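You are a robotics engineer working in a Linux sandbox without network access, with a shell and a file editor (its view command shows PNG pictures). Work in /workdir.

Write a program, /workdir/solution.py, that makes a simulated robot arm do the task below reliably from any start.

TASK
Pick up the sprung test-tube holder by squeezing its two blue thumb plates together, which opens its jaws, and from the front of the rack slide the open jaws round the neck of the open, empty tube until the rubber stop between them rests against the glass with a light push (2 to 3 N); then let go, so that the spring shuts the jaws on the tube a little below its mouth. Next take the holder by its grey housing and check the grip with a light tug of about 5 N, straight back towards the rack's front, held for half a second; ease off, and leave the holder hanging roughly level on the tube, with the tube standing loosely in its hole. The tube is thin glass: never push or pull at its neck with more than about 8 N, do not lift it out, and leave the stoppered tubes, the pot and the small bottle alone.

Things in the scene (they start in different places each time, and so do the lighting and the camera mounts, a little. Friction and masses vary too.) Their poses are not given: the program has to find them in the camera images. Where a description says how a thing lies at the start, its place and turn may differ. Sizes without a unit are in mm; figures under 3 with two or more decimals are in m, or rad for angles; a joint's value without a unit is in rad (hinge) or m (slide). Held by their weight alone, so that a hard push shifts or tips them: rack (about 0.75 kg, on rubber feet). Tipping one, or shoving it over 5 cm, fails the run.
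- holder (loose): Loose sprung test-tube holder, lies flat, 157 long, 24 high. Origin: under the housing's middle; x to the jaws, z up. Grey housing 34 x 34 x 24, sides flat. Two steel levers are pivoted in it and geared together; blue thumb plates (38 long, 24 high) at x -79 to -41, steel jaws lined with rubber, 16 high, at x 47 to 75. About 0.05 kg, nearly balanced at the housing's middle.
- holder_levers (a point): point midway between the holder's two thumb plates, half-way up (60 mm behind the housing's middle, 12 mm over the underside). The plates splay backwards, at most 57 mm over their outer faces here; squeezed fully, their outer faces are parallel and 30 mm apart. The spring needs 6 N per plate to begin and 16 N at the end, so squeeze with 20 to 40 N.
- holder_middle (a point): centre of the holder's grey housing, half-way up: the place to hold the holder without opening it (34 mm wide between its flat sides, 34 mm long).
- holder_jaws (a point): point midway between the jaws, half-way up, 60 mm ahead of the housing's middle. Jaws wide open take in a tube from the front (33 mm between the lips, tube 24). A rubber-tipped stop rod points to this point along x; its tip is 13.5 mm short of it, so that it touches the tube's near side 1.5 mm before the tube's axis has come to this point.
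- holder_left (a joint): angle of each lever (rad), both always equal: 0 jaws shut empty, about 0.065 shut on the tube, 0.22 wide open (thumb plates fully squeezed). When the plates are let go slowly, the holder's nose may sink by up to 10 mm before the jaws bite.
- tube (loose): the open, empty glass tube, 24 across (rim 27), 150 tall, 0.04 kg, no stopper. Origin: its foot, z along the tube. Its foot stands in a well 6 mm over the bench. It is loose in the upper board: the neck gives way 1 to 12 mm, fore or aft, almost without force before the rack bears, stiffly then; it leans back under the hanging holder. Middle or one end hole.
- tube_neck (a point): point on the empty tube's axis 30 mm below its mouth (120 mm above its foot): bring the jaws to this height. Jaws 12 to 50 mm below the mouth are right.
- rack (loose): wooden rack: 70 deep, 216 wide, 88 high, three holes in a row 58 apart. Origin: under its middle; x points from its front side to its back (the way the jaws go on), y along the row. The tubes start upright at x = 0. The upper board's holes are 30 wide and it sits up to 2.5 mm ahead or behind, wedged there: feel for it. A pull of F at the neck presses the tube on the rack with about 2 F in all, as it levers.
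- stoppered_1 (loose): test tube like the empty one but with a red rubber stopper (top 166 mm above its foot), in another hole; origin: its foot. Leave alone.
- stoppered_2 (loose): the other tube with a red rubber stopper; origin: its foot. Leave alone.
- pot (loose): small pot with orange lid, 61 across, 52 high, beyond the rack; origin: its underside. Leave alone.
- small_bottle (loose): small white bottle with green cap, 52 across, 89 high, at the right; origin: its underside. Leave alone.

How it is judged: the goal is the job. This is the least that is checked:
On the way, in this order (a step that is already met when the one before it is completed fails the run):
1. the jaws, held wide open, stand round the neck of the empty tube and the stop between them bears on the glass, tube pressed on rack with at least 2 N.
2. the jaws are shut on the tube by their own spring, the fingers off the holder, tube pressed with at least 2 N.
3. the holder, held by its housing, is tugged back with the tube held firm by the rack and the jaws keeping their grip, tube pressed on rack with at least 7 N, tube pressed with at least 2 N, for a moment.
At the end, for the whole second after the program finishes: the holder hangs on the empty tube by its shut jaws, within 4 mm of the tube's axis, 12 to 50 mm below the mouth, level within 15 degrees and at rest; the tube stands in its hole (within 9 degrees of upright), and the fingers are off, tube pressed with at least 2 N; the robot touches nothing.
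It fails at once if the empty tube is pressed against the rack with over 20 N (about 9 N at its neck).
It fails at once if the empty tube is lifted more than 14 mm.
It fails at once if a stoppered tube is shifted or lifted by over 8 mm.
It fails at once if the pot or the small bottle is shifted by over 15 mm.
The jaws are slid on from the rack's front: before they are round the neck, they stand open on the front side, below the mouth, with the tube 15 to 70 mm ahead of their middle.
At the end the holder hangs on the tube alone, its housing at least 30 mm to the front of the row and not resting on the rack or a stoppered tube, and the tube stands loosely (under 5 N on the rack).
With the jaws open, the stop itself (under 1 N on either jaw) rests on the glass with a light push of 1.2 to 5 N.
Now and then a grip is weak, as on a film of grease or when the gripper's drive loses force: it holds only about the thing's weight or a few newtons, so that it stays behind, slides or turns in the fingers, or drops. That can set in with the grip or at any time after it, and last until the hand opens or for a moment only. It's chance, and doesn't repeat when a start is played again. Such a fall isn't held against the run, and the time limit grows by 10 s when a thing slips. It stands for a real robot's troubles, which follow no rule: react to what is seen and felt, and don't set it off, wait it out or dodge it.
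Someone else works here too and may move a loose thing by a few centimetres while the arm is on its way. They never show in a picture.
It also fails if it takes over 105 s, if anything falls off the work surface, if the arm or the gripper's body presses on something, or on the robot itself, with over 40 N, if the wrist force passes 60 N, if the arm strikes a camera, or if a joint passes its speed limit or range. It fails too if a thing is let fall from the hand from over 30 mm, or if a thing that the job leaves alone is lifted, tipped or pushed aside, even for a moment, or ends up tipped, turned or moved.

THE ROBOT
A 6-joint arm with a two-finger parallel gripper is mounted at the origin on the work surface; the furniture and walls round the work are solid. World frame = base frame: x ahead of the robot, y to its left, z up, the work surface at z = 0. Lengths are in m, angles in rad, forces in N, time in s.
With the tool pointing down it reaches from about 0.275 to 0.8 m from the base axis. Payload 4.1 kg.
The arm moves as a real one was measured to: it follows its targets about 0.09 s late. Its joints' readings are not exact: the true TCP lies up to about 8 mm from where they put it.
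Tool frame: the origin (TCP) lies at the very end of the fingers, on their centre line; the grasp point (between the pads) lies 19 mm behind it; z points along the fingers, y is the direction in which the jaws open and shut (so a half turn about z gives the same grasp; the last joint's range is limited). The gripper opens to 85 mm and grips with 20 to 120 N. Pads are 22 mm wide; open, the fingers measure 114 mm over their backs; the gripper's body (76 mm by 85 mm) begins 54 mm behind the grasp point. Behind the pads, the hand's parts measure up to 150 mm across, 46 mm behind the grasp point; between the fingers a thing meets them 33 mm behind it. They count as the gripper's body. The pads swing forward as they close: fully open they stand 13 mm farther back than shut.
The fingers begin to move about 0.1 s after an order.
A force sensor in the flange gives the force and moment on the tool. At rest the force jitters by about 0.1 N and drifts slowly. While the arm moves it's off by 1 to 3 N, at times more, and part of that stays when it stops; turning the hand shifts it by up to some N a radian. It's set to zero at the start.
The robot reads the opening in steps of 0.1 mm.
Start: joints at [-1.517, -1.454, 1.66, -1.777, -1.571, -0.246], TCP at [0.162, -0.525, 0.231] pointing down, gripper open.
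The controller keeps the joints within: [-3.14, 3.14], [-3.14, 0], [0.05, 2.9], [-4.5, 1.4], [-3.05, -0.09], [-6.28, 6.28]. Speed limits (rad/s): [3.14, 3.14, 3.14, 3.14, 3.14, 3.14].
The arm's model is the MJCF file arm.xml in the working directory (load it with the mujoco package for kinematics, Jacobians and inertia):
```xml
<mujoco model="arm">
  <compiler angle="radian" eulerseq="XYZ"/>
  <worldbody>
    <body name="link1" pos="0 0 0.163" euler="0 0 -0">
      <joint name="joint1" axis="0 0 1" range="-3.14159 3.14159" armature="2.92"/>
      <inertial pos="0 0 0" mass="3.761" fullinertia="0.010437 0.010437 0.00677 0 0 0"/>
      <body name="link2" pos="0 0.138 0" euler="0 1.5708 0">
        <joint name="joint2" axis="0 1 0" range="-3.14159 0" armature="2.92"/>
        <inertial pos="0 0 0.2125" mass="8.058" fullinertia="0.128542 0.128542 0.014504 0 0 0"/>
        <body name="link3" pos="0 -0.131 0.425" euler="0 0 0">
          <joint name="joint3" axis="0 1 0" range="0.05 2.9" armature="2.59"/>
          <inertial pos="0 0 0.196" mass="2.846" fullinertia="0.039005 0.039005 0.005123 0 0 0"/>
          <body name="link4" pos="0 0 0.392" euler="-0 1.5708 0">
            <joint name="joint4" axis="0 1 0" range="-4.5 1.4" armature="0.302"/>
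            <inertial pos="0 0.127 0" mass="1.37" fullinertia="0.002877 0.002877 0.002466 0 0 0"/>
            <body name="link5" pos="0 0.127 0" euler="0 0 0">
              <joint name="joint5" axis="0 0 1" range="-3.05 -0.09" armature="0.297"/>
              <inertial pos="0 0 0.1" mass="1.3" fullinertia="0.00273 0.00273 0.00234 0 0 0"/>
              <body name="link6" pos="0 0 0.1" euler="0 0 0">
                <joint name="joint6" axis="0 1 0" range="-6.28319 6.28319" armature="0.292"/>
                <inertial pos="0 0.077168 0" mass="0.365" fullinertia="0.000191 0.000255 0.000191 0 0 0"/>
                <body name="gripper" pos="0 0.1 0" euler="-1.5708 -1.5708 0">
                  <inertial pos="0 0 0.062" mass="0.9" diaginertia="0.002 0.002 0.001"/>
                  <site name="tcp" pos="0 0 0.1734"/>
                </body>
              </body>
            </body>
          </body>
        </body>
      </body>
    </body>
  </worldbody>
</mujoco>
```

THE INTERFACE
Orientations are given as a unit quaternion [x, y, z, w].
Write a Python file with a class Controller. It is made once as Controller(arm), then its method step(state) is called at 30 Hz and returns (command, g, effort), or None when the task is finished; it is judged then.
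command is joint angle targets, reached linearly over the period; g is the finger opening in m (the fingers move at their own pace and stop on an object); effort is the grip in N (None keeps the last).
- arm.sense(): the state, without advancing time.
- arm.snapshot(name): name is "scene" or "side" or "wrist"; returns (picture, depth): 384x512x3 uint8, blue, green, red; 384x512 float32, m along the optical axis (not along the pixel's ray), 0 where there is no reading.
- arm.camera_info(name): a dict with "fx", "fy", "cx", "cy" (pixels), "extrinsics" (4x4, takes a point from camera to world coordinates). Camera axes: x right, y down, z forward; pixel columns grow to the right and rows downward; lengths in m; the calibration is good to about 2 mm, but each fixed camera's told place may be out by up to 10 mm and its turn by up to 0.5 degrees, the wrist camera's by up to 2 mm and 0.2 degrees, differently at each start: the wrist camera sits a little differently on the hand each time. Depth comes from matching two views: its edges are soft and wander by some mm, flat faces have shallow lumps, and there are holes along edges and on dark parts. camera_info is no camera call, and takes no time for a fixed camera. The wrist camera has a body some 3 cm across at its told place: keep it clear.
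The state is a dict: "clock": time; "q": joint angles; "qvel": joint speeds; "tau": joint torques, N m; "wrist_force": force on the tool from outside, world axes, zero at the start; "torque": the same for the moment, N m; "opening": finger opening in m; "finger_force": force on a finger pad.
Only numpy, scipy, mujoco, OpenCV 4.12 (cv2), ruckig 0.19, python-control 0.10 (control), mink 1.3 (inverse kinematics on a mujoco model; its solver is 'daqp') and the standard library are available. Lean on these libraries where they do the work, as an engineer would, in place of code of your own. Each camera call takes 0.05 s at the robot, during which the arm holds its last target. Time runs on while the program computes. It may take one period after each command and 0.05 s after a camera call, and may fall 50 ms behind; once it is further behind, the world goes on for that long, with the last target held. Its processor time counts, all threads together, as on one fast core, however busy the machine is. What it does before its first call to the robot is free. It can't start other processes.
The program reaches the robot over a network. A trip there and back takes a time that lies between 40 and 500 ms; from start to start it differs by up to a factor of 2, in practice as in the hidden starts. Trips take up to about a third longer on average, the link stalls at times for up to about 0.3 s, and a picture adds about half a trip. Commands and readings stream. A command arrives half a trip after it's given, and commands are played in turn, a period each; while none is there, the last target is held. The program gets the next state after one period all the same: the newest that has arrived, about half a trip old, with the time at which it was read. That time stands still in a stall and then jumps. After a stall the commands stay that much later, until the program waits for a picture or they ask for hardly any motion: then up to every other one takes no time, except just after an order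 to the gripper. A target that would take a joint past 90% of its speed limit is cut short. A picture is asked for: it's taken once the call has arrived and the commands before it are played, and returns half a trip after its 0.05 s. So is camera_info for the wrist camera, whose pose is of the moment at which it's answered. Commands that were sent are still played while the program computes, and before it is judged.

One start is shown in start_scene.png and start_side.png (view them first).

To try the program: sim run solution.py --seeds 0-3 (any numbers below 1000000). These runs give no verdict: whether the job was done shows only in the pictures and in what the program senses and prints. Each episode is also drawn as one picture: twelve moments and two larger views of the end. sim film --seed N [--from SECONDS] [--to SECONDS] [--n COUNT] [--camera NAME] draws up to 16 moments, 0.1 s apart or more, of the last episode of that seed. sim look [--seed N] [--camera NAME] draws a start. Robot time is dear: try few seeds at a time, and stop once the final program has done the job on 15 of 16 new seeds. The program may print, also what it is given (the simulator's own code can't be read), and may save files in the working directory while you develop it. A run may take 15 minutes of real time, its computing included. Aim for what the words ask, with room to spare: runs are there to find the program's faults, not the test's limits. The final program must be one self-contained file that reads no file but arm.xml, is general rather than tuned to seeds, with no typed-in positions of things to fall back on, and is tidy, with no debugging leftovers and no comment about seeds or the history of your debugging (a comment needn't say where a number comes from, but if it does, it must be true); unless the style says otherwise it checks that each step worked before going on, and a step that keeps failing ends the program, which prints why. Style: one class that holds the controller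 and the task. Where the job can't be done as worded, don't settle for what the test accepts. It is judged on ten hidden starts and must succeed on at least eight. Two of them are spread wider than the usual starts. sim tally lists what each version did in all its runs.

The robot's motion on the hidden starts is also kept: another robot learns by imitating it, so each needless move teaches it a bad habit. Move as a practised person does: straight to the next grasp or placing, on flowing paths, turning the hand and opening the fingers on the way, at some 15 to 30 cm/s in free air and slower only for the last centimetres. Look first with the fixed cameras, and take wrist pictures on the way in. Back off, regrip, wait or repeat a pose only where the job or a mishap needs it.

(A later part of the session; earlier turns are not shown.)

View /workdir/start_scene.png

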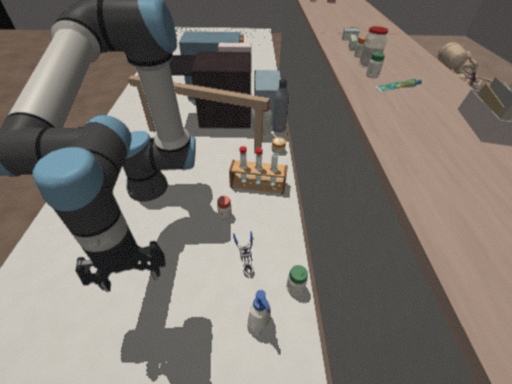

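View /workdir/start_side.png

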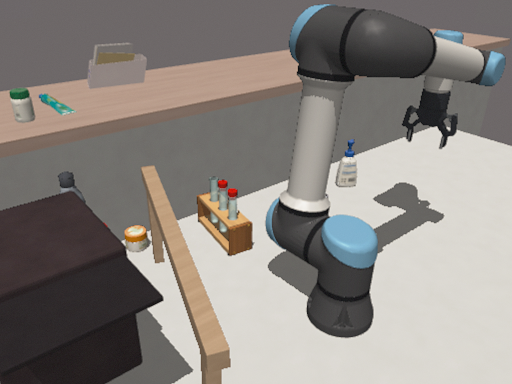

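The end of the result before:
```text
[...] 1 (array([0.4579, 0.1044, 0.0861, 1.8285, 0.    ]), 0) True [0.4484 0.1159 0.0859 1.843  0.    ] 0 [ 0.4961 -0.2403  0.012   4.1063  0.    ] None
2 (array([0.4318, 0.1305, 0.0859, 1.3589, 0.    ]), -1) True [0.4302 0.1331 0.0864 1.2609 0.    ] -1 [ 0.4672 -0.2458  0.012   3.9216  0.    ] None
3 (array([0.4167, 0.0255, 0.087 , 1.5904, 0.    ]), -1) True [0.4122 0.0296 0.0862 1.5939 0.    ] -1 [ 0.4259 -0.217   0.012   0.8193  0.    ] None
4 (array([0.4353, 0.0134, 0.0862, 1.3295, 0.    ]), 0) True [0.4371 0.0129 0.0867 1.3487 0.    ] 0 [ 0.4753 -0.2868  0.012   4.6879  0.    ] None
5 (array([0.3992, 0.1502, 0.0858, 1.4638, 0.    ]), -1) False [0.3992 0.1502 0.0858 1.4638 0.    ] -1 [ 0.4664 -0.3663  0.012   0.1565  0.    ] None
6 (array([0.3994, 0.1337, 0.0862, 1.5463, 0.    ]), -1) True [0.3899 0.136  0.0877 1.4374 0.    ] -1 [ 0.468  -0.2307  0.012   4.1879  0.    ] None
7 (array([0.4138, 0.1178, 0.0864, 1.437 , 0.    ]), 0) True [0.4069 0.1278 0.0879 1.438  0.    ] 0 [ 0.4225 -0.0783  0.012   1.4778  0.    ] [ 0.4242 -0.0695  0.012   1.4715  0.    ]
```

```bash
cd /workdir; cat > dev/clr.py <<'E'
import sys,pickle,numpy as np,glob
sys.path.insert(0,'.')
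from solution import *
d=pickle.load(open('data/g0.pkl','rb'))
class Arm:
    def sense(s): return d['state']
    def camera_info(s,n): return d[n][2]
for i in range(4,len(glob.glob('data/r*.pkl'))):
    log,views,ev,rack,hole=pickle.load(open(f'data/r{i}.pkl','rb'))
    c=Controller(Arm());v=c.view(*views[0][0]);c.clutter=c.find_clutter(v);c.rack=rack;c.bench=rack[2]-.088
    P=np.array([x[1] for x in log]);E=[(e[1],e[2][0]) for e in ev if len(e[2])==1];a=E[1][0];b=E[2][0]
    hb=HOLDER_BALLS+[.064,0,.005,0]
    print(i,'approach %.3f carry hand %.3f holder %.3f rest %.3f'%(c.clearance(P[:a],HAND_BALLS).min(),c.clearance(P[a:b],HAND_BALLS).min(),c.clearance(P[a:b],hb).min(),c.clearance(P[b:],HAND_BALLS).min()),'apex %.3f'%P[a:b,2].max())
E
python dev/clr.py; cat solution.py
```

```text
4 approach inf carry hand inf holder inf rest 0.023 apex 0.185
5 approach inf carry hand inf holder 0.032 rest 0.032 apex 0.188
6 approach 0.015 carry hand 0.015 holder 0.035 rest 0.034 apex 0.186
7 approach inf carry hand inf holder inf rest 0.025 apex 0.184
8 approach inf carry hand inf holder inf rest 0.034 apex 0.185
9 approach inf carry hand inf holder inf rest 0.033 apex 0.184
10 approach inf carry hand inf holder inf rest 0.033 apex 0.186
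11 approach 0.008 carry hand 0.011 holder inf rest 0.024 apex 0.185
12 approach inf carry hand inf holder 0.035 rest 0.033 apex 0.187
13 approach 0.021 carry hand 0.024 holder 0.032 rest 0.023 apex 0.186
14 approach inf carry hand inf holder inf rest 0.030 apex 0.186
15 approach 0.026 carry hand 0.026 holder inf rest 0.028 apex 0.186
16 approach 0.030 carry hand 0.033 holder inf rest 0.030 apex 0.184
17 approach inf carry hand inf holder inf rest 0.033 apex 0.186
18 approach inf carry hand inf holder 0.034 rest 0.034 apex 0.186
19 approach inf carry hand inf holder 0.024 rest 0.012 apex 0.186
20 approach 0.003 carry hand 0.003 holder inf rest 0.020 apex 0.064
21 approach inf carry hand inf holder 0.030 rest inf apex 0.187
22 approach inf carry hand inf holder inf rest 0.030 apex 0.184
23 approach inf carry hand inf holder 0.033 rest 0.035 apex 0.177
"""Clip a sprung test-tube holder onto the empty tube in a rack and check its grip with a tug.

A pose is (x, y, z, yaw, pitch), pitch positive with the nose up. The holder's pose is that of the
middle of its housing, x towards the jaws. The hand's is that of the TCP, x towards the wrist
camera, fingers straight down at pitch 0. The rack's is that of the middle of its top face.
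"""
from collections import Counter, deque
from itertools import combinations, product
from types import SimpleNamespace

import cv2
import mink
import mujoco
import numpy as np
from ruckig import InputParameter, Ruckig, Trajectory
from scipy.interpolate import BPoly
from scipy.optimize import differential_evolution
from scipy.spatial import cKDTree

DT = 1 / 30
TRIES = 5                       # times a step may be begun

# The things (m, rad)
HALF_HEIGHT = 0.012             # of the holder
PLATES, JAWS, NOSE = -0.060, 0.060, 0.075       # along the holder
SHUT, ON_TUBE, WIDE_OPEN = 0.0, 0.065, 0.22     # lever angles
SQUEEZED, HOUSING = 0.030, 0.034                # widths between the pads
RACK_TOP, RACK_HALF_WIDTH, BOARD_HALF_DEPTH, HOLE_PITCH = 0.088, 0.1075, 0.0315, 0.058
NECK, MOUTH, STOPPER_TOP = 0.126, 0.156, 0.172  # over the bench

# The hand (m, rad, s)
OPEN = 0.080
PAD_DROP = 0.006                # TCP below the holder's mid-plane
PAD_SWING = 0.006               # how far the pads advance while they squeeze the plates
VIEW_PITCH = 0.3                # brings the rack into the wrist picture
TUG_PITCH = 0.15                # keeps the wrist camera from reaching beyond the rack
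FAST, SLOW = 0.28, 0.04
TURN_RADIUS = 0.12              # a radian of turning counts as this much path
HAND_BALLS = np.array([[0, 0.044, 0.028, 0.016], [0, -0.044, 0.028, 0.016],     # x, y, z, radius
                       [0, 0.050, 0.070, 0.026], [0, -0.050, 0.070, 0.026],
                       [0, 0, 0.115, 0.050], [0, 0, 0.170, 0.050], [0.084, 0.009, 0.143, 0.025]])
HOLDER_BALLS = np.array([[x, 0, 0, 0.022] for x in (-0.06, -0.03, 0, 0.03, 0.06)])

# Forces (N, m)
PLATE_GRIP, HOUSING_GRIP = 35.0, 70.0
PUSH, TUG, BEAR_DOWN = 2.2, 5.0, 4.2
NECK_LIMIT = 7.3                # the tug is built up no further than to this load on the glass
STIFFNESS = 4000.0              # of the neck once the rack bears
SENSOR_LEVER = 0.268            # from the holder up to the point that moments are read about
MAX_NOD = 0.08


class Controller:
    def __init__(self, arm):
        cv2.setNumThreads(1)
        self.arm = arm
        model = mujoco.MjModel.from_xml_path("arm.xml")
        self.planned, self.measured = mink.Configuration(model), mink.Configuration(model)
        self.reach = mink.FrameTask("tcp", "site", position_cost=1.0, orientation_cost=1.0)
        self.state = arm.sense()
        self.planned.update(self.state["q"])
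        self.pose = self.home = self.pose_of(self.tool_frame(self.planned) @ np.diag([1, -1, -1, 1]))
        self.speed = 0.0                    # along the path, where one move runs on into the next
        self.opening, self.effort = OPEN, PLATE_GRIP
        self.readings = deque(maxlen=60)
        self.wrist = arm.camera_info("wrist")
        self.mount = np.linalg.inv(self.frame(self.pose)) @ self.wrist["extrinsics"]
        self.bench = 0.0                    # height of the bench as the joint readings put it
        self.holder = self.rack = None      # poses as last seen
        self.hole = None                    # the empty tube's: -1, 0 or 1 along the rack's y
        self.free_spot = None               # where the holder lay at first
        self.clutter = None                 # points on the things that stand about
        self.top = None                     # points on the bench's top
        self.grip = None                    # the holder's frame in the hand's, while it is carried
        self.seated = False                 # the jaws were let go with the stop resting on the glass
        self.script = self.task()

    def step(self, state):
        self.state = state
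        if not self.readings or state["clock"] > self.readings[-1].time:
            self.measured.update(state["q"])
            self.readings.append(SimpleNamespace(
                time=state["clock"], place=self.tool_frame(self.measured)[:3, 3], opening=state["opening"],
                wrench=np.r_[state["wrist_force"], state["torque"]]))
        try:
            next(self.script)
        except StopIteration:
            return None
        except RuntimeError as reason:
            print(f"Stopped: {reason}.")
            return None
        return self.planned.q, self.opening, self.effort

    # ------------------------------------------------------------------ the task

    def task(self):
        """Each step yields once a period, checks its own result and returns the step to follow."""
        self.survey()
        begun, step = Counter(), self.pick_up
        while step:
            begun[step] += 1
            if begun[step] > TRIES:
                raise RuntimeError(f"'{step.__name__}' has been tried {TRIES} times and the job is still not done")
            step = yield from step()
        print("Done: the holder hangs on the tube and has withstood the tug.")

    def survey(self):
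        for _ in range(TRIES):
            view = self.fixed_view("scene")
            self.holder = self.free_spot = self.find_holder(view)
            if self.holder is not None and self.find_rack(view):
                self.clutter = self.find_clutter(view)
                self.top = cKDTree(self.thinned(view.points[abs(view.heights) < 0.03, :2], 0.01, least=2))
                return
        raise RuntimeError("the scene camera does not show both the holder and the rack")

    def pick_up(self):
        """Look at the holder from above, then squeeze its thumb plates."""
        yield from self.travel(self.raised(self.hand_at(self.holder, PLATES + 0.005), 0.09))
        holder = self.find_holder((yield from self.wrist_view()))
        if holder is None:
            print("The holder is not where it was.")
            return self.search
        self.holder = holder
        grasp = self.hand_at(holder, PLATES)
        yield from self.move([self.raised(grasp, 0.06)] * 2 + [self.raised(grasp, 0.02)], 0.2, 0.08)
        yield from self.move([self.raised(grasp, -PAD_SWING)], 0.08)
        return self.carry if (yield from self.squeeze()) else self.pick_up

    def carry(self):
        """Bring the holder in front of the tube, where one picture shows both it and the rack."""
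        lookout = self.shifted(self.tube(0.18), -0.16) + [0, 0, 0, 0, VIEW_PITCH]
        if not (yield from self.travel(lookout, self.squeezing)):
            return self.recover
        view = yield from self.wrist_view()
        if not (self.measure_grip(view) and self.held_well()):
            return self.recover
        if not self.measure_rack(view):
            print("The rack is not where it was.")
            if not any(self.find_rack(self.fixed_view(name)) for name in ("side", "scene")):
                raise RuntimeError("no camera shows the rack")
            return self.carry
        return self.slide_on

    def slide_on(self):
        """Lower the open jaws to the neck and slide them round it, to just short of where the rack bears."""
        lead_in = [self.jaws_at(along) for along in (-0.055, -0.050, -0.028)]
        if ((yield from self.move(lead_in, 0.15, SLOW, self.squeezing))
                and (yield from self.move([self.jaws_at(0.006)], SLOW, 0.0, self.squeezing))):
            return self.push
        return self.recover

    def push(self):
        """Feel for the rack behind the tube and rest the stop on the glass."""
        yield from self.until(lambda: np.linalg.norm(self.readings[-1].place - self.pose[:3]) < 0.0005)
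        zero = np.median([reading.wrench for reading in list(self.readings)[-15:]], axis=0)
        force = yield from self.feel(self.frame(self.rack)[:3, 0], zero, PUSH, 0.012)
        view = yield from self.wrist_view()
        self.seated = (force > 0.85 * PUSH and self.squeezing() and self.measure_grip(view)
                       and self.round_neck(self.holder))
        return self.let_go if self.seated else self.recover

    def let_go(self):
        yield from self.open()
        if not self.find_hanging((yield from self.wrist_view())):
            print("The holder does not hang on the tube.")
            return self.search
        return self.tug if self.seated and self.round_neck(self.holder) else self.retake

    def tug(self):
        """Take the hanging holder by its housing, tug, ease off and let go."""
        grasp = np.r_[self.hand_at(self.holder, 0.0)[:4], TUG_PITCH]
        yield from self.move([grasp], 0.15)
        held = yield from self.close(HOUSING, HOUSING_GRIP)
        if held:
            free = [reading.wrench for reading in self.readings if reading.opening > HOUSING + 0.008]
            held = yield from self.pull(np.mean(free[-6:], axis=0))
        if held:
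            return self.withdraw
        print("The tug did not come to its force; taking the housing again.")
        return self.let_go

    def withdraw(self):
        self.opening = OPEN
        yield from self.wait(0.27)
        yield from self.move([self.raised(self.pose, 0.06)], 0.2)
        if not self.find_hanging((yield from self.wrist_view())):
            print("The holder has come off the tube.")
            return self.search
        return None if self.round_neck(self.holder) else self.retake

    # ------------------------------------------------------------------ mishaps

    def recover(self):
        """The grip on the thumb plates has given: see where that has left the holder."""
        print("The holder has slipped.")
        self.seated = False
        view = yield from self.wrist_view()
        if self.state["opening"] < SQUEEZED - 0.006 or (
                not self.measure_grip(view) and (self.find_hanging(view) or self.find_holder(view) is not None)):
            return self.search
        along, across, _ = self.jaws_from_neck(self.holder)
        jaws_shut = self.state["opening"] > SQUEEZED + 0.015
        if self.round_neck(self.holder) and (jaws_shut or along > 0):
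            return self.let_go
        if along > -0.05 and abs(across) < 0.02 and self.pose[2] < self.bench + MOUTH:
            yield from self.move([self.shifted(self.pose, -along - 0.06)], 0.08)
        return self.carry if self.held_well() else self.put_down

    def retake(self):
        """Squeeze the plates of the holder as it hangs on the tube, to seat it afresh."""
        grasp = self.hand_at(self.holder, PLATES)
        yield from self.move([self.raised(grasp, 0.01), self.raised(grasp, -PAD_SWING)], 0.1)
        if not (yield from self.squeeze()):
            return self.let_go
        if not self.measure_grip((yield from self.wrist_view())):
            return self.recover
        yield from self.move([self.jaws_at(-0.004)], SLOW)
        yield from self.move([self.jaws_at(0.006)], 0.02)
        return self.push

    def put_down(self):
        """Lay a badly held holder on a free part of the bench, nose first if it has swung down."""
        pitch = np.clip(-self.pose_of(self.grip)[4], 0, 0.5)
        here = np.r_[self.shifted(self.pose, -PLATES)[:2], self.bench + HALF_HEIGHT, self.pose[3], 0]
        spots = np.linspace(here, np.r_[self.free_spot[:2], here[2], self.near_yaw(self.free_spot[3]), 0], 12)
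        hands = np.array([self.hand_at(spot, PLATES) + [0, 0, 0, 0, pitch] for spot in spots])
        room = np.minimum(self.clearance(spots + [0, 0, 0.05, 0, 0], HOLDER_BALLS), self.clearance(hands, HAND_BALLS))
        ends = np.array([[self.shifted(spot, along)[:2] for along in (PLATES, JAWS)] for spot in spots])
        on_bench = self.top.query(ends)[0].max(axis=1) < 0.015
        spot = spots[np.argmax(np.minimum(room, 0.03) + on_bench)]

        def nose_down(droop):
            length = np.linalg.norm((self.grip @ [NOSE, 0, 0, 1])[:3])
            over = self.shifted(spot, NOSE - length * np.cos(droop))
            lowest = max(0.009, HALF_HEIGHT - (self.grip @ [PLATES, 0, 0, 1])[2])
            return np.r_[over[:2], self.bench + lowest + length * np.sin(droop), over[3], pitch]

        if np.linalg.norm(spot[:2] - here[:2]) > 0.01:
            yield from self.travel(self.raised(nose_down(np.pi / 2), 0.02))
            view = yield from self.wrist_view()
            if self.state["opening"] < SQUEEZED - 0.006:
                return self.search
            self.measure_grip(view)
        droop = np.clip(-self.holder[4] - (pitch - self.pose[4]), 0, np.pi / 2)
        yield from self.move([self.raised(nose_down(droop), 0.01), nose_down(droop)], 0.15)
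        yield from self.move([nose_down(share * droop) for share in np.linspace(0.9, 0, 10)], 0.1)
        yield from self.open()
        self.holder = spot
        return self.pick_up

    def search(self):
        """Find a holder that is neither in the hand nor where it was last seen."""
        yield from self.open()
        view = yield from self.wrist_view()
        if self.find_hanging(view):
            return self.retake
        self.holder = self.find_holder(view)
        for name in ("scene", "side"):
            if self.holder is None:
                self.holder = self.find_holder(self.fixed_view(name))
        if self.holder is None:
            yield from self.travel(self.home)       # out of the scene camera's way
            self.holder = self.find_holder(self.fixed_view("scene"))
        if self.holder is None:
            raise RuntimeError("the holder is nowhere to be seen, or lies so that it cannot be squeezed")
        return self.pick_up
< truncated lines 288-488 >
...), (0, 1, 3)):
            clear = self.raised(self.shifted(self.pose, -back), 0.01)
            over_start, over_goal = (np.r_[p[:2], max(p[2], height), p[3:]] for p in (clear, goal))
            corners = [clear] * (3 if back else 0) + [over_start] * rise + [over_goal] * fall + [goal]
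            poses, lengths = self.curve([self.pose, *corners], 30)
            arcs.append((lengths[-1], corners, poses))
        _, options, poses = zip(*sorted(arcs, key=lambda arc: arc[0]))
        room = self.clearance(np.vstack(poses), balls).reshape(len(arcs), -1)
        enough = min(0.025, room[0, 0] - 0.002, room[0, -1] - 0.002)
        return (yield from self.move(options[np.argmax(np.minimum(room.min(axis=1), enough))], all_well=all_well))

    def clearance(self, poses, balls):
        """For each pose, the least gap between these balls, carried with it, and the things about."""
        rack = ([[x, y, 0] for x in np.linspace(-0.035, 0.035, 6) for y in np.linspace(-0.108, 0.108, 16)]
                + [[x, hole * HOLE_PITCH + y, z] for hole in (-1, 0, 1) for x in (-0.01, 0.01) for y in (-0.01, 0.01)
                   for z in np.linspace(0.02, STOPPER_TOP - RACK_TOP, 5)])
        rack = cv2.transform(np.array([rack]), self.frame(self.rack)[:3])[0]
        things = cKDTree(np.vstack([self.clutter + [0, 0, self.bench], rack]), balanced_tree=False)
        frames = self.frame(poses)
        centres = np.einsum("nij,bj->nbi", frames[:, :3, :3], balls[:, :3]) + frames[:, None, :3, 3]
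        return np.min([things.query(centres[:, i], distance_upper_bound=radius + 0.035)[0] - radius
                       for i, radius in enumerate(balls[:, 3])], axis=0)

    def wait(self, seconds):
        for _ in range(round(seconds / DT)):
            yield

    def until(self, condition, patience=1.6):
        """Hold still until the condition is met or patience runs out, and tell which."""
        start = self.state["clock"]
        while not condition() and self.state["clock"] < start + patience:
            yield
        return condition()

    # ------------------------------------------------------------------ pictures

    def fixed_view(self, name):
        info = self.arm.camera_info(name)
        view = self.view(*self.arm.snapshot(name), info, info["extrinsics"], info["extrinsics"][:3, 3])
        view.camera[2, 3] += self.bench - view.bench
        view.points[:, 2] += self.bench - view.bench
        view.tolerance, view.good_fit = 0.008, 0.35
        return view

    def wrist_view(self):
        yield from self.wait(0.1)       # the arm trails its targets
        view = self.view(*self.arm.snapshot("wrist"), self.wrist, self.frame(self.pose) @ self.mount, self.pose[:3])
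        self.state, self.bench = self.arm.sense(), view.bench
        view.tolerance, view.good_fit = 0.003, 0.45
        return view

    def view(self, picture, depth, info, camera, pivot):
        """A picture with its point cloud, turned about the pivot so that the bench is level."""
        v, u = np.nonzero(depth)
        z = depth[v, u]
        local = np.stack([(u - info["cx"]) / info["fx"] * z, (v - info["cy"]) / info["fy"] * z, z], axis=1)
        sample = cv2.transform(local[::23, None], camera[:3])[:, 0] - [pivot[0], pivot[1], 0]
        sample = sample[(abs(sample[:, 2]) < 0.03) & (np.hypot(*(sample[:, :2] + pivot[:2]).T) < 0.8)]
        if len(sample) < 200:
            raise RuntimeError("the bench is not in the picture")
        terms = np.c_[sample[:, :2], np.ones(len(sample))]
        error = sample[:, 2] - np.median(sample[:, 2])
        for band in (0.008, 0.005, 0.004, 0.003):
            plane = np.linalg.lstsq(terms[abs(error) < band], sample[abs(error) < band, 2], rcond=None)[0]
            error = sample[:, 2] - terms @ plane
        level = np.eye(4)
        level[:3, :3] = cv2.Rodrigues(np.array([-plane[1], plane[0], 0.0]))[0]
        level[:3, 3] = pivot - level[:3, :3] @ pivot
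        camera = level @ camera
        points = cv2.transform(local[:, None], camera[:3])[:, 0]
        return SimpleNamespace(depth=depth, info=info, camera=camera, bench=plane[2], points=points,
                               heights=points[:, 2] - plane[2], colours=picture[v, u].astype(np.float32))

    @staticmethod
    def thinned(points, cell, least=1):
        """Centres of the grid cells that hold at least that many of the points."""
        cells = np.round(points / cell).astype(np.int64)
        _, first, counts = np.unique(cells @ 4096 ** np.arange(points.shape[1]), return_index=True, return_counts=True)
        return cells[first[counts >= least]] * cell

    @staticmethod
    def holder_model(lever):
        """Rows of x, y, z, weight: points on the holder's top (+) and in the air beside it (-)."""
        def strip(start, end, count, z, aside):
            line = np.linspace(start, end, count)
            return ([[x, y, z, 1] for x, y in line]
                    + [[x, y + gap, z, -1 / len(aside)] for x, y in line for gap in aside])

        arm = np.array(strip((-74, 29.2), (-43, 22.2), 10, 11.5, (-6, 6))       # thumb plate
                       + strip((-35, 18.8), (-22, 16.2), 4, 5.5, (6,))
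                       + strip((24, 10.3), (40, 10.3), 7, 5, (6,))
                       + strip((50, 9), (59, 12), 4, 8, (7,))                   # jaw
                       + strip((62, 11.5), (70, 7), 4, 8, (7,)))
        cos, sin = np.cos(lever), np.sin(lever)
        arm[:, :2] = (arm[:, :2] - [0, 9]) @ [[cos, sin], [-sin, cos]] + [0, 9]
        half = np.vstack([arm, [[x, y, 12.5, 1] for x in np.linspace(-14, 14, 7) for y in (3, 9, 14)],
                          [[x, 20, 12, -1] for x in np.linspace(-12, 14, 7)],
                          [[x, y, 12, -1] for x in (-20, 20) for y in (3, 6, 9)],
                          [[x, 0.5, 3.5, 1] for x in (25, 31, 37)]])            # stop rod
        return np.vstack([half, half * [1, -1, 1, 1]]) * [1e-3, 1e-3, 1e-3, 1]

    @staticmethod
    def rack_model(insets):
        """Rows of x, y, z, weight: points just inside (+) and outside (-) the rim of the rack's top."""
        rows = []
        for inset, weight, side in product(insets, (1, -1), (1, -1)):
            rows += [[side * (BOARD_HALF_DEPTH - weight * inset), y, 0, weight] for y in np.linspace(-0.09, 0.09, 16)]
            rows += [[x, side * (RACK_HALF_WIDTH - weight * inset), 0, weight] for x in np.linspace(-0.028, 0.028, 12)]
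        return np.array(rows)

    def agreement(self, view, model, poses, tolerance):
        """For each pose and model point: 1 if a surface is seen there, -1 if air, 0 if it is hidden."""
        to_camera = (np.linalg.inv(view.camera) @ self.frame(poses))[:, :3].astype(np.float32)
        x, y, z = np.moveaxis(to_camera @ np.c_[model[:, :3], np.ones(len(model))].T.astype(np.float32), 1, 0)
        u, v = x / z * view.info["fx"] + view.info["cx"], y / z * view.info["fy"] + view.info["cy"]
        seen = cv2.remap(view.depth, u.astype(np.float32), v.astype(np.float32), cv2.INTER_NEAREST)
        beyond = (seen - z) / tolerance
        match = 1 / (1 + beyond ** 2)
        return np.where(beyond > 0, 2 * match - 1, match) * (seen > 0)

    def best_guess(self, view, model, guesses, tolerance):
        guesses = np.asarray(guesses)
        scores = [self.agreement(view, model, guesses[i:i + 2000], tolerance) @ model[:, 3]
                  for i in range(0, len(guesses), 2000)]
        return guesses[np.argmax(np.concatenate(scores))]

    def fit(self, view, model, guess, spread):
        """The pose near the guess that best explains the depth, and how well it does, up to 1."""
        def cost(steps):
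            return -self.agreement(view, model, guess + steps.T * spread, view.tolerance) @ model[:, 3]

        result = differential_evolution(cost, [(-1, 1)] * 5, x0=np.zeros(5), popsize=12, maxiter=40, tol=0.002,
                                        seed=0, polish=False, vectorized=True, updating="deferred")
        pose = guess + result.x * spread
        solid = self.agreement(view, model, pose[None], view.tolerance)[0] > 0.2
        return pose, solid[model[:, 3] > 0].mean() - solid[model[:, 3] < 0].mean()

    def find_holder(self, view):
        """Pose of the holder lying on the bench or, failing that, leaning on something; else None."""
        near = (view.heights > 0.006) & (view.heights < RACK_TOP + 0.03)
        points, heights, (blue, green, red) = view.points[near], view.heights[near], view.colours[near].T
        is_blue = (blue > 1.25 * red + 8) & (blue > 1.1 * green + 4)
        model, yaws = self.holder_model(SHUT), np.arange(0, 2 * np.pi, 0.13)
        plates = self.thinned(points[is_blue & (heights < 0.035), :2], 0.005)
        spots = self.thinned(points[(heights > 0.018) & (heights < 0.035), :2], 0.005)
        spots = spots[cKDTree(plates).query(spots)[0] < 0.06]
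        if len(spots):
            guesses = [[x, y, self.bench + HALF_HEIGHT, yaw, 0] for x, y in spots for yaw in yaws]
            guess = self.best_guess(view, model[::3], guesses, 0.008)
            pose, quality = self.fit(view, model, guess, np.array([0.007, 0.007, 0.003, 0.16, 0.02]))
            if quality > view.good_fit:
                return np.r_[pose[:2], self.bench + HALF_HEIGHT, pose[3], 0]
        plates = self.thinned(points[is_blue], 0.005)
        if len(plates) < 4:
            return None
        plates = plates[np.linalg.norm(plates - np.median(plates, axis=0), axis=1) < 0.07]
        if len(plates) < 4:
            return None
        middle = (plates.min(axis=0) + plates.max(axis=0)) / 2 - [0, 0, 0.006]
        guesses = np.array([[*middle + shift, yaw, pitch] for shift in product((-0.005, 0, 0.005), repeat=3)
                            for yaw in yaws for pitch in np.arange(-0.7, 0.91, 0.1)])
        guesses[:, :3] -= PLATES * self.frame(guesses)[:, :3, 0]
        guess = self.best_guess(view, model[::3], guesses, 0.008)
        pose, quality = self.fit(view, model, guess, np.array([0.008, 0.008, 0.008, 0.12, 0.12]))
        return pose if quality > view.good_fit else None

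    def find_rack(self, view):
        """Find the rack by its two stoppers and its top board, and so the empty tube's hole."""
        blue, green, red = view.colours.T
        tops = view.points[(red > 1.7 * green + 10) & (red > 1.7 * blue + 10)
                           & (abs(view.heights - STOPPER_TOP + 0.005) < 0.015), :2]
        stoppers = []
        while len(tops):
            near = np.linalg.norm(tops - tops[0], axis=1) < 0.035
            if near.sum() >= 3:
                stoppers.append(np.median(tops[near], axis=0))
            tops = tops[~near]
        model, best = self.rack_model((0.004, 0.008)), view.good_fit
        onlooker = self.arm.camera_info("scene")["extrinsics"][:2, 3]       # the rack's front faces this camera
        for first, second in combinations(stoppers, 2):
            middle, row = (first + second) / 2, second - first
            gap = np.linalg.norm(row)
            back = np.array([row[1], -row[0]]) / gap
            back *= np.sign(back @ (middle - onlooker))
            for hole in (-1, 0, 1):
                if abs(gap - HOLE_PITCH * (2 - abs(hole))) < 0.015:
                    centre = middle + hole * HOLE_PITCH / 2 * np.array([-back[1], back[0]])
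                    guess = np.r_[centre, self.bench + RACK_TOP, np.arctan2(back[1], back[0]), 0]
                    pose, quality = self.fit(view, model, guess, np.array([0.01, 0.012, 0.003, 0.15, 0]))
                    if quality > best:
                        best, self.rack, self.hole = quality, pose, hole
        return best > view.good_fit

    def measure_rack(self, view):
        """Measure the rack closely; it may have been moved since it was last seen."""
        self.rack[2] = self.bench + RACK_TOP
        shifts = np.arange(-0.06, 0.061, 0.006)
        guesses = self.rack + [[x, y, 0, yaw, 0] for x in shifts for y in shifts for yaw in np.linspace(-0.3, 0.3, 11)]
        guess = self.best_guess(view, self.rack_model((0.007,)), guesses, 0.005)
        model = self.rack_model((0.001, 0.002, 0.004))
        pose, _ = self.fit(view, model, guess, np.array([0.009, 0.009, 0.001, 0.08, 0]))
        seen = self.agreement(view, model, pose[None], view.tolerance)[0] * model[:, 3] > 0.2
        edges = [model[:, 0] < -0.0285, model[:, 1] < -0.1, model[:, 1] > 0.1]
        front, *ends = [min(seen[edge & (model[:, 3] == side)].sum() for side in (1, -1)) for edge in edges]
        if front < 12 or max(ends) < 6:
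            return False
        self.rack = pose
        return True

    def find_clutter(self, view):
        """Points on everything that stands well above the bench, bar the arm itself."""
        tall = (view.heights > 0.04) & (view.heights < 0.4)
        points = self.thinned(np.c_[view.points[tall, :2], view.heights[tall]], 0.01, least=2)
        joints = np.vstack([[0, 0, 0], self.planned.data.xpos[1:], self.pose[:3]])
        links = np.vstack([np.linspace(a, b, 12) for a, b in zip(joints, joints[1:])])
        return points[cKDTree(links).query(points)[0] > 0.12]

    def measure_grip(self, view):
        """Measure how the holder sits between the pads and tell whether it was seen there."""
        lever = np.interp(self.state["opening"], [SQUEEZED, 0.060], [WIDE_OPEN, SHUT])
        hand, model = self.frame(self.pose), self.holder_model(lever)
        seats = [[slide, 0, PAD_DROP + rise, 0, pitch] for slide in np.arange(-0.02, 0.021, 0.004)
                 for rise in np.arange(-0.016, 0.009, 0.004) for pitch in np.arange(-2.0, 0.4, 0.06)]
        guesses = self.pose_of(hand @ self.frame(seats) @ self.frame([-PLATES, 0, 0, 0, 0]))
        guess = self.best_guess(view, model[::2], guesses, 0.005)
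        self.holder, quality = self.fit(view, model, guess, np.array([0.006, 0.006, 0.006, 0.003, 0.1]))
        seen = quality > view.good_fit
        if not seen:        # if it is there at all, it dangles, end-on to the camera
            self.holder = self.raised(np.r_[self.pose[:4], -np.pi / 2], PLATES)
        self.grip = np.linalg.inv(hand) @ self.frame(self.holder)
        return seen

    def find_hanging(self, view):
        """Look for the holder hanging on the tube and tell whether it is there."""
        model, neck = self.holder_model(ON_TUBE), self.tube(NECK)
        guesses = np.array([self.shifted(neck, along) + [0, 0, rise, yaw, pitch]
                            for along in np.arange(-0.016, 0.013, 0.004) for rise in np.arange(-0.028, 0.021, 0.004)
                            for yaw in np.linspace(-0.3, 0.3, 7) for pitch in np.linspace(-0.1, 0.3, 5)])
        guesses[:, :3] -= JAWS * self.frame(guesses)[:, :3, 0]
        guess = self.best_guess(view, model[::2], guesses, 0.005)
        pose, quality = self.fit(view, model, guess, np.array([0.007, 0.007, 0.005, 0.1, 0.1]))
        if quality > view.good_fit:
            self.holder = pose
        return quality > view.good_fit
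```

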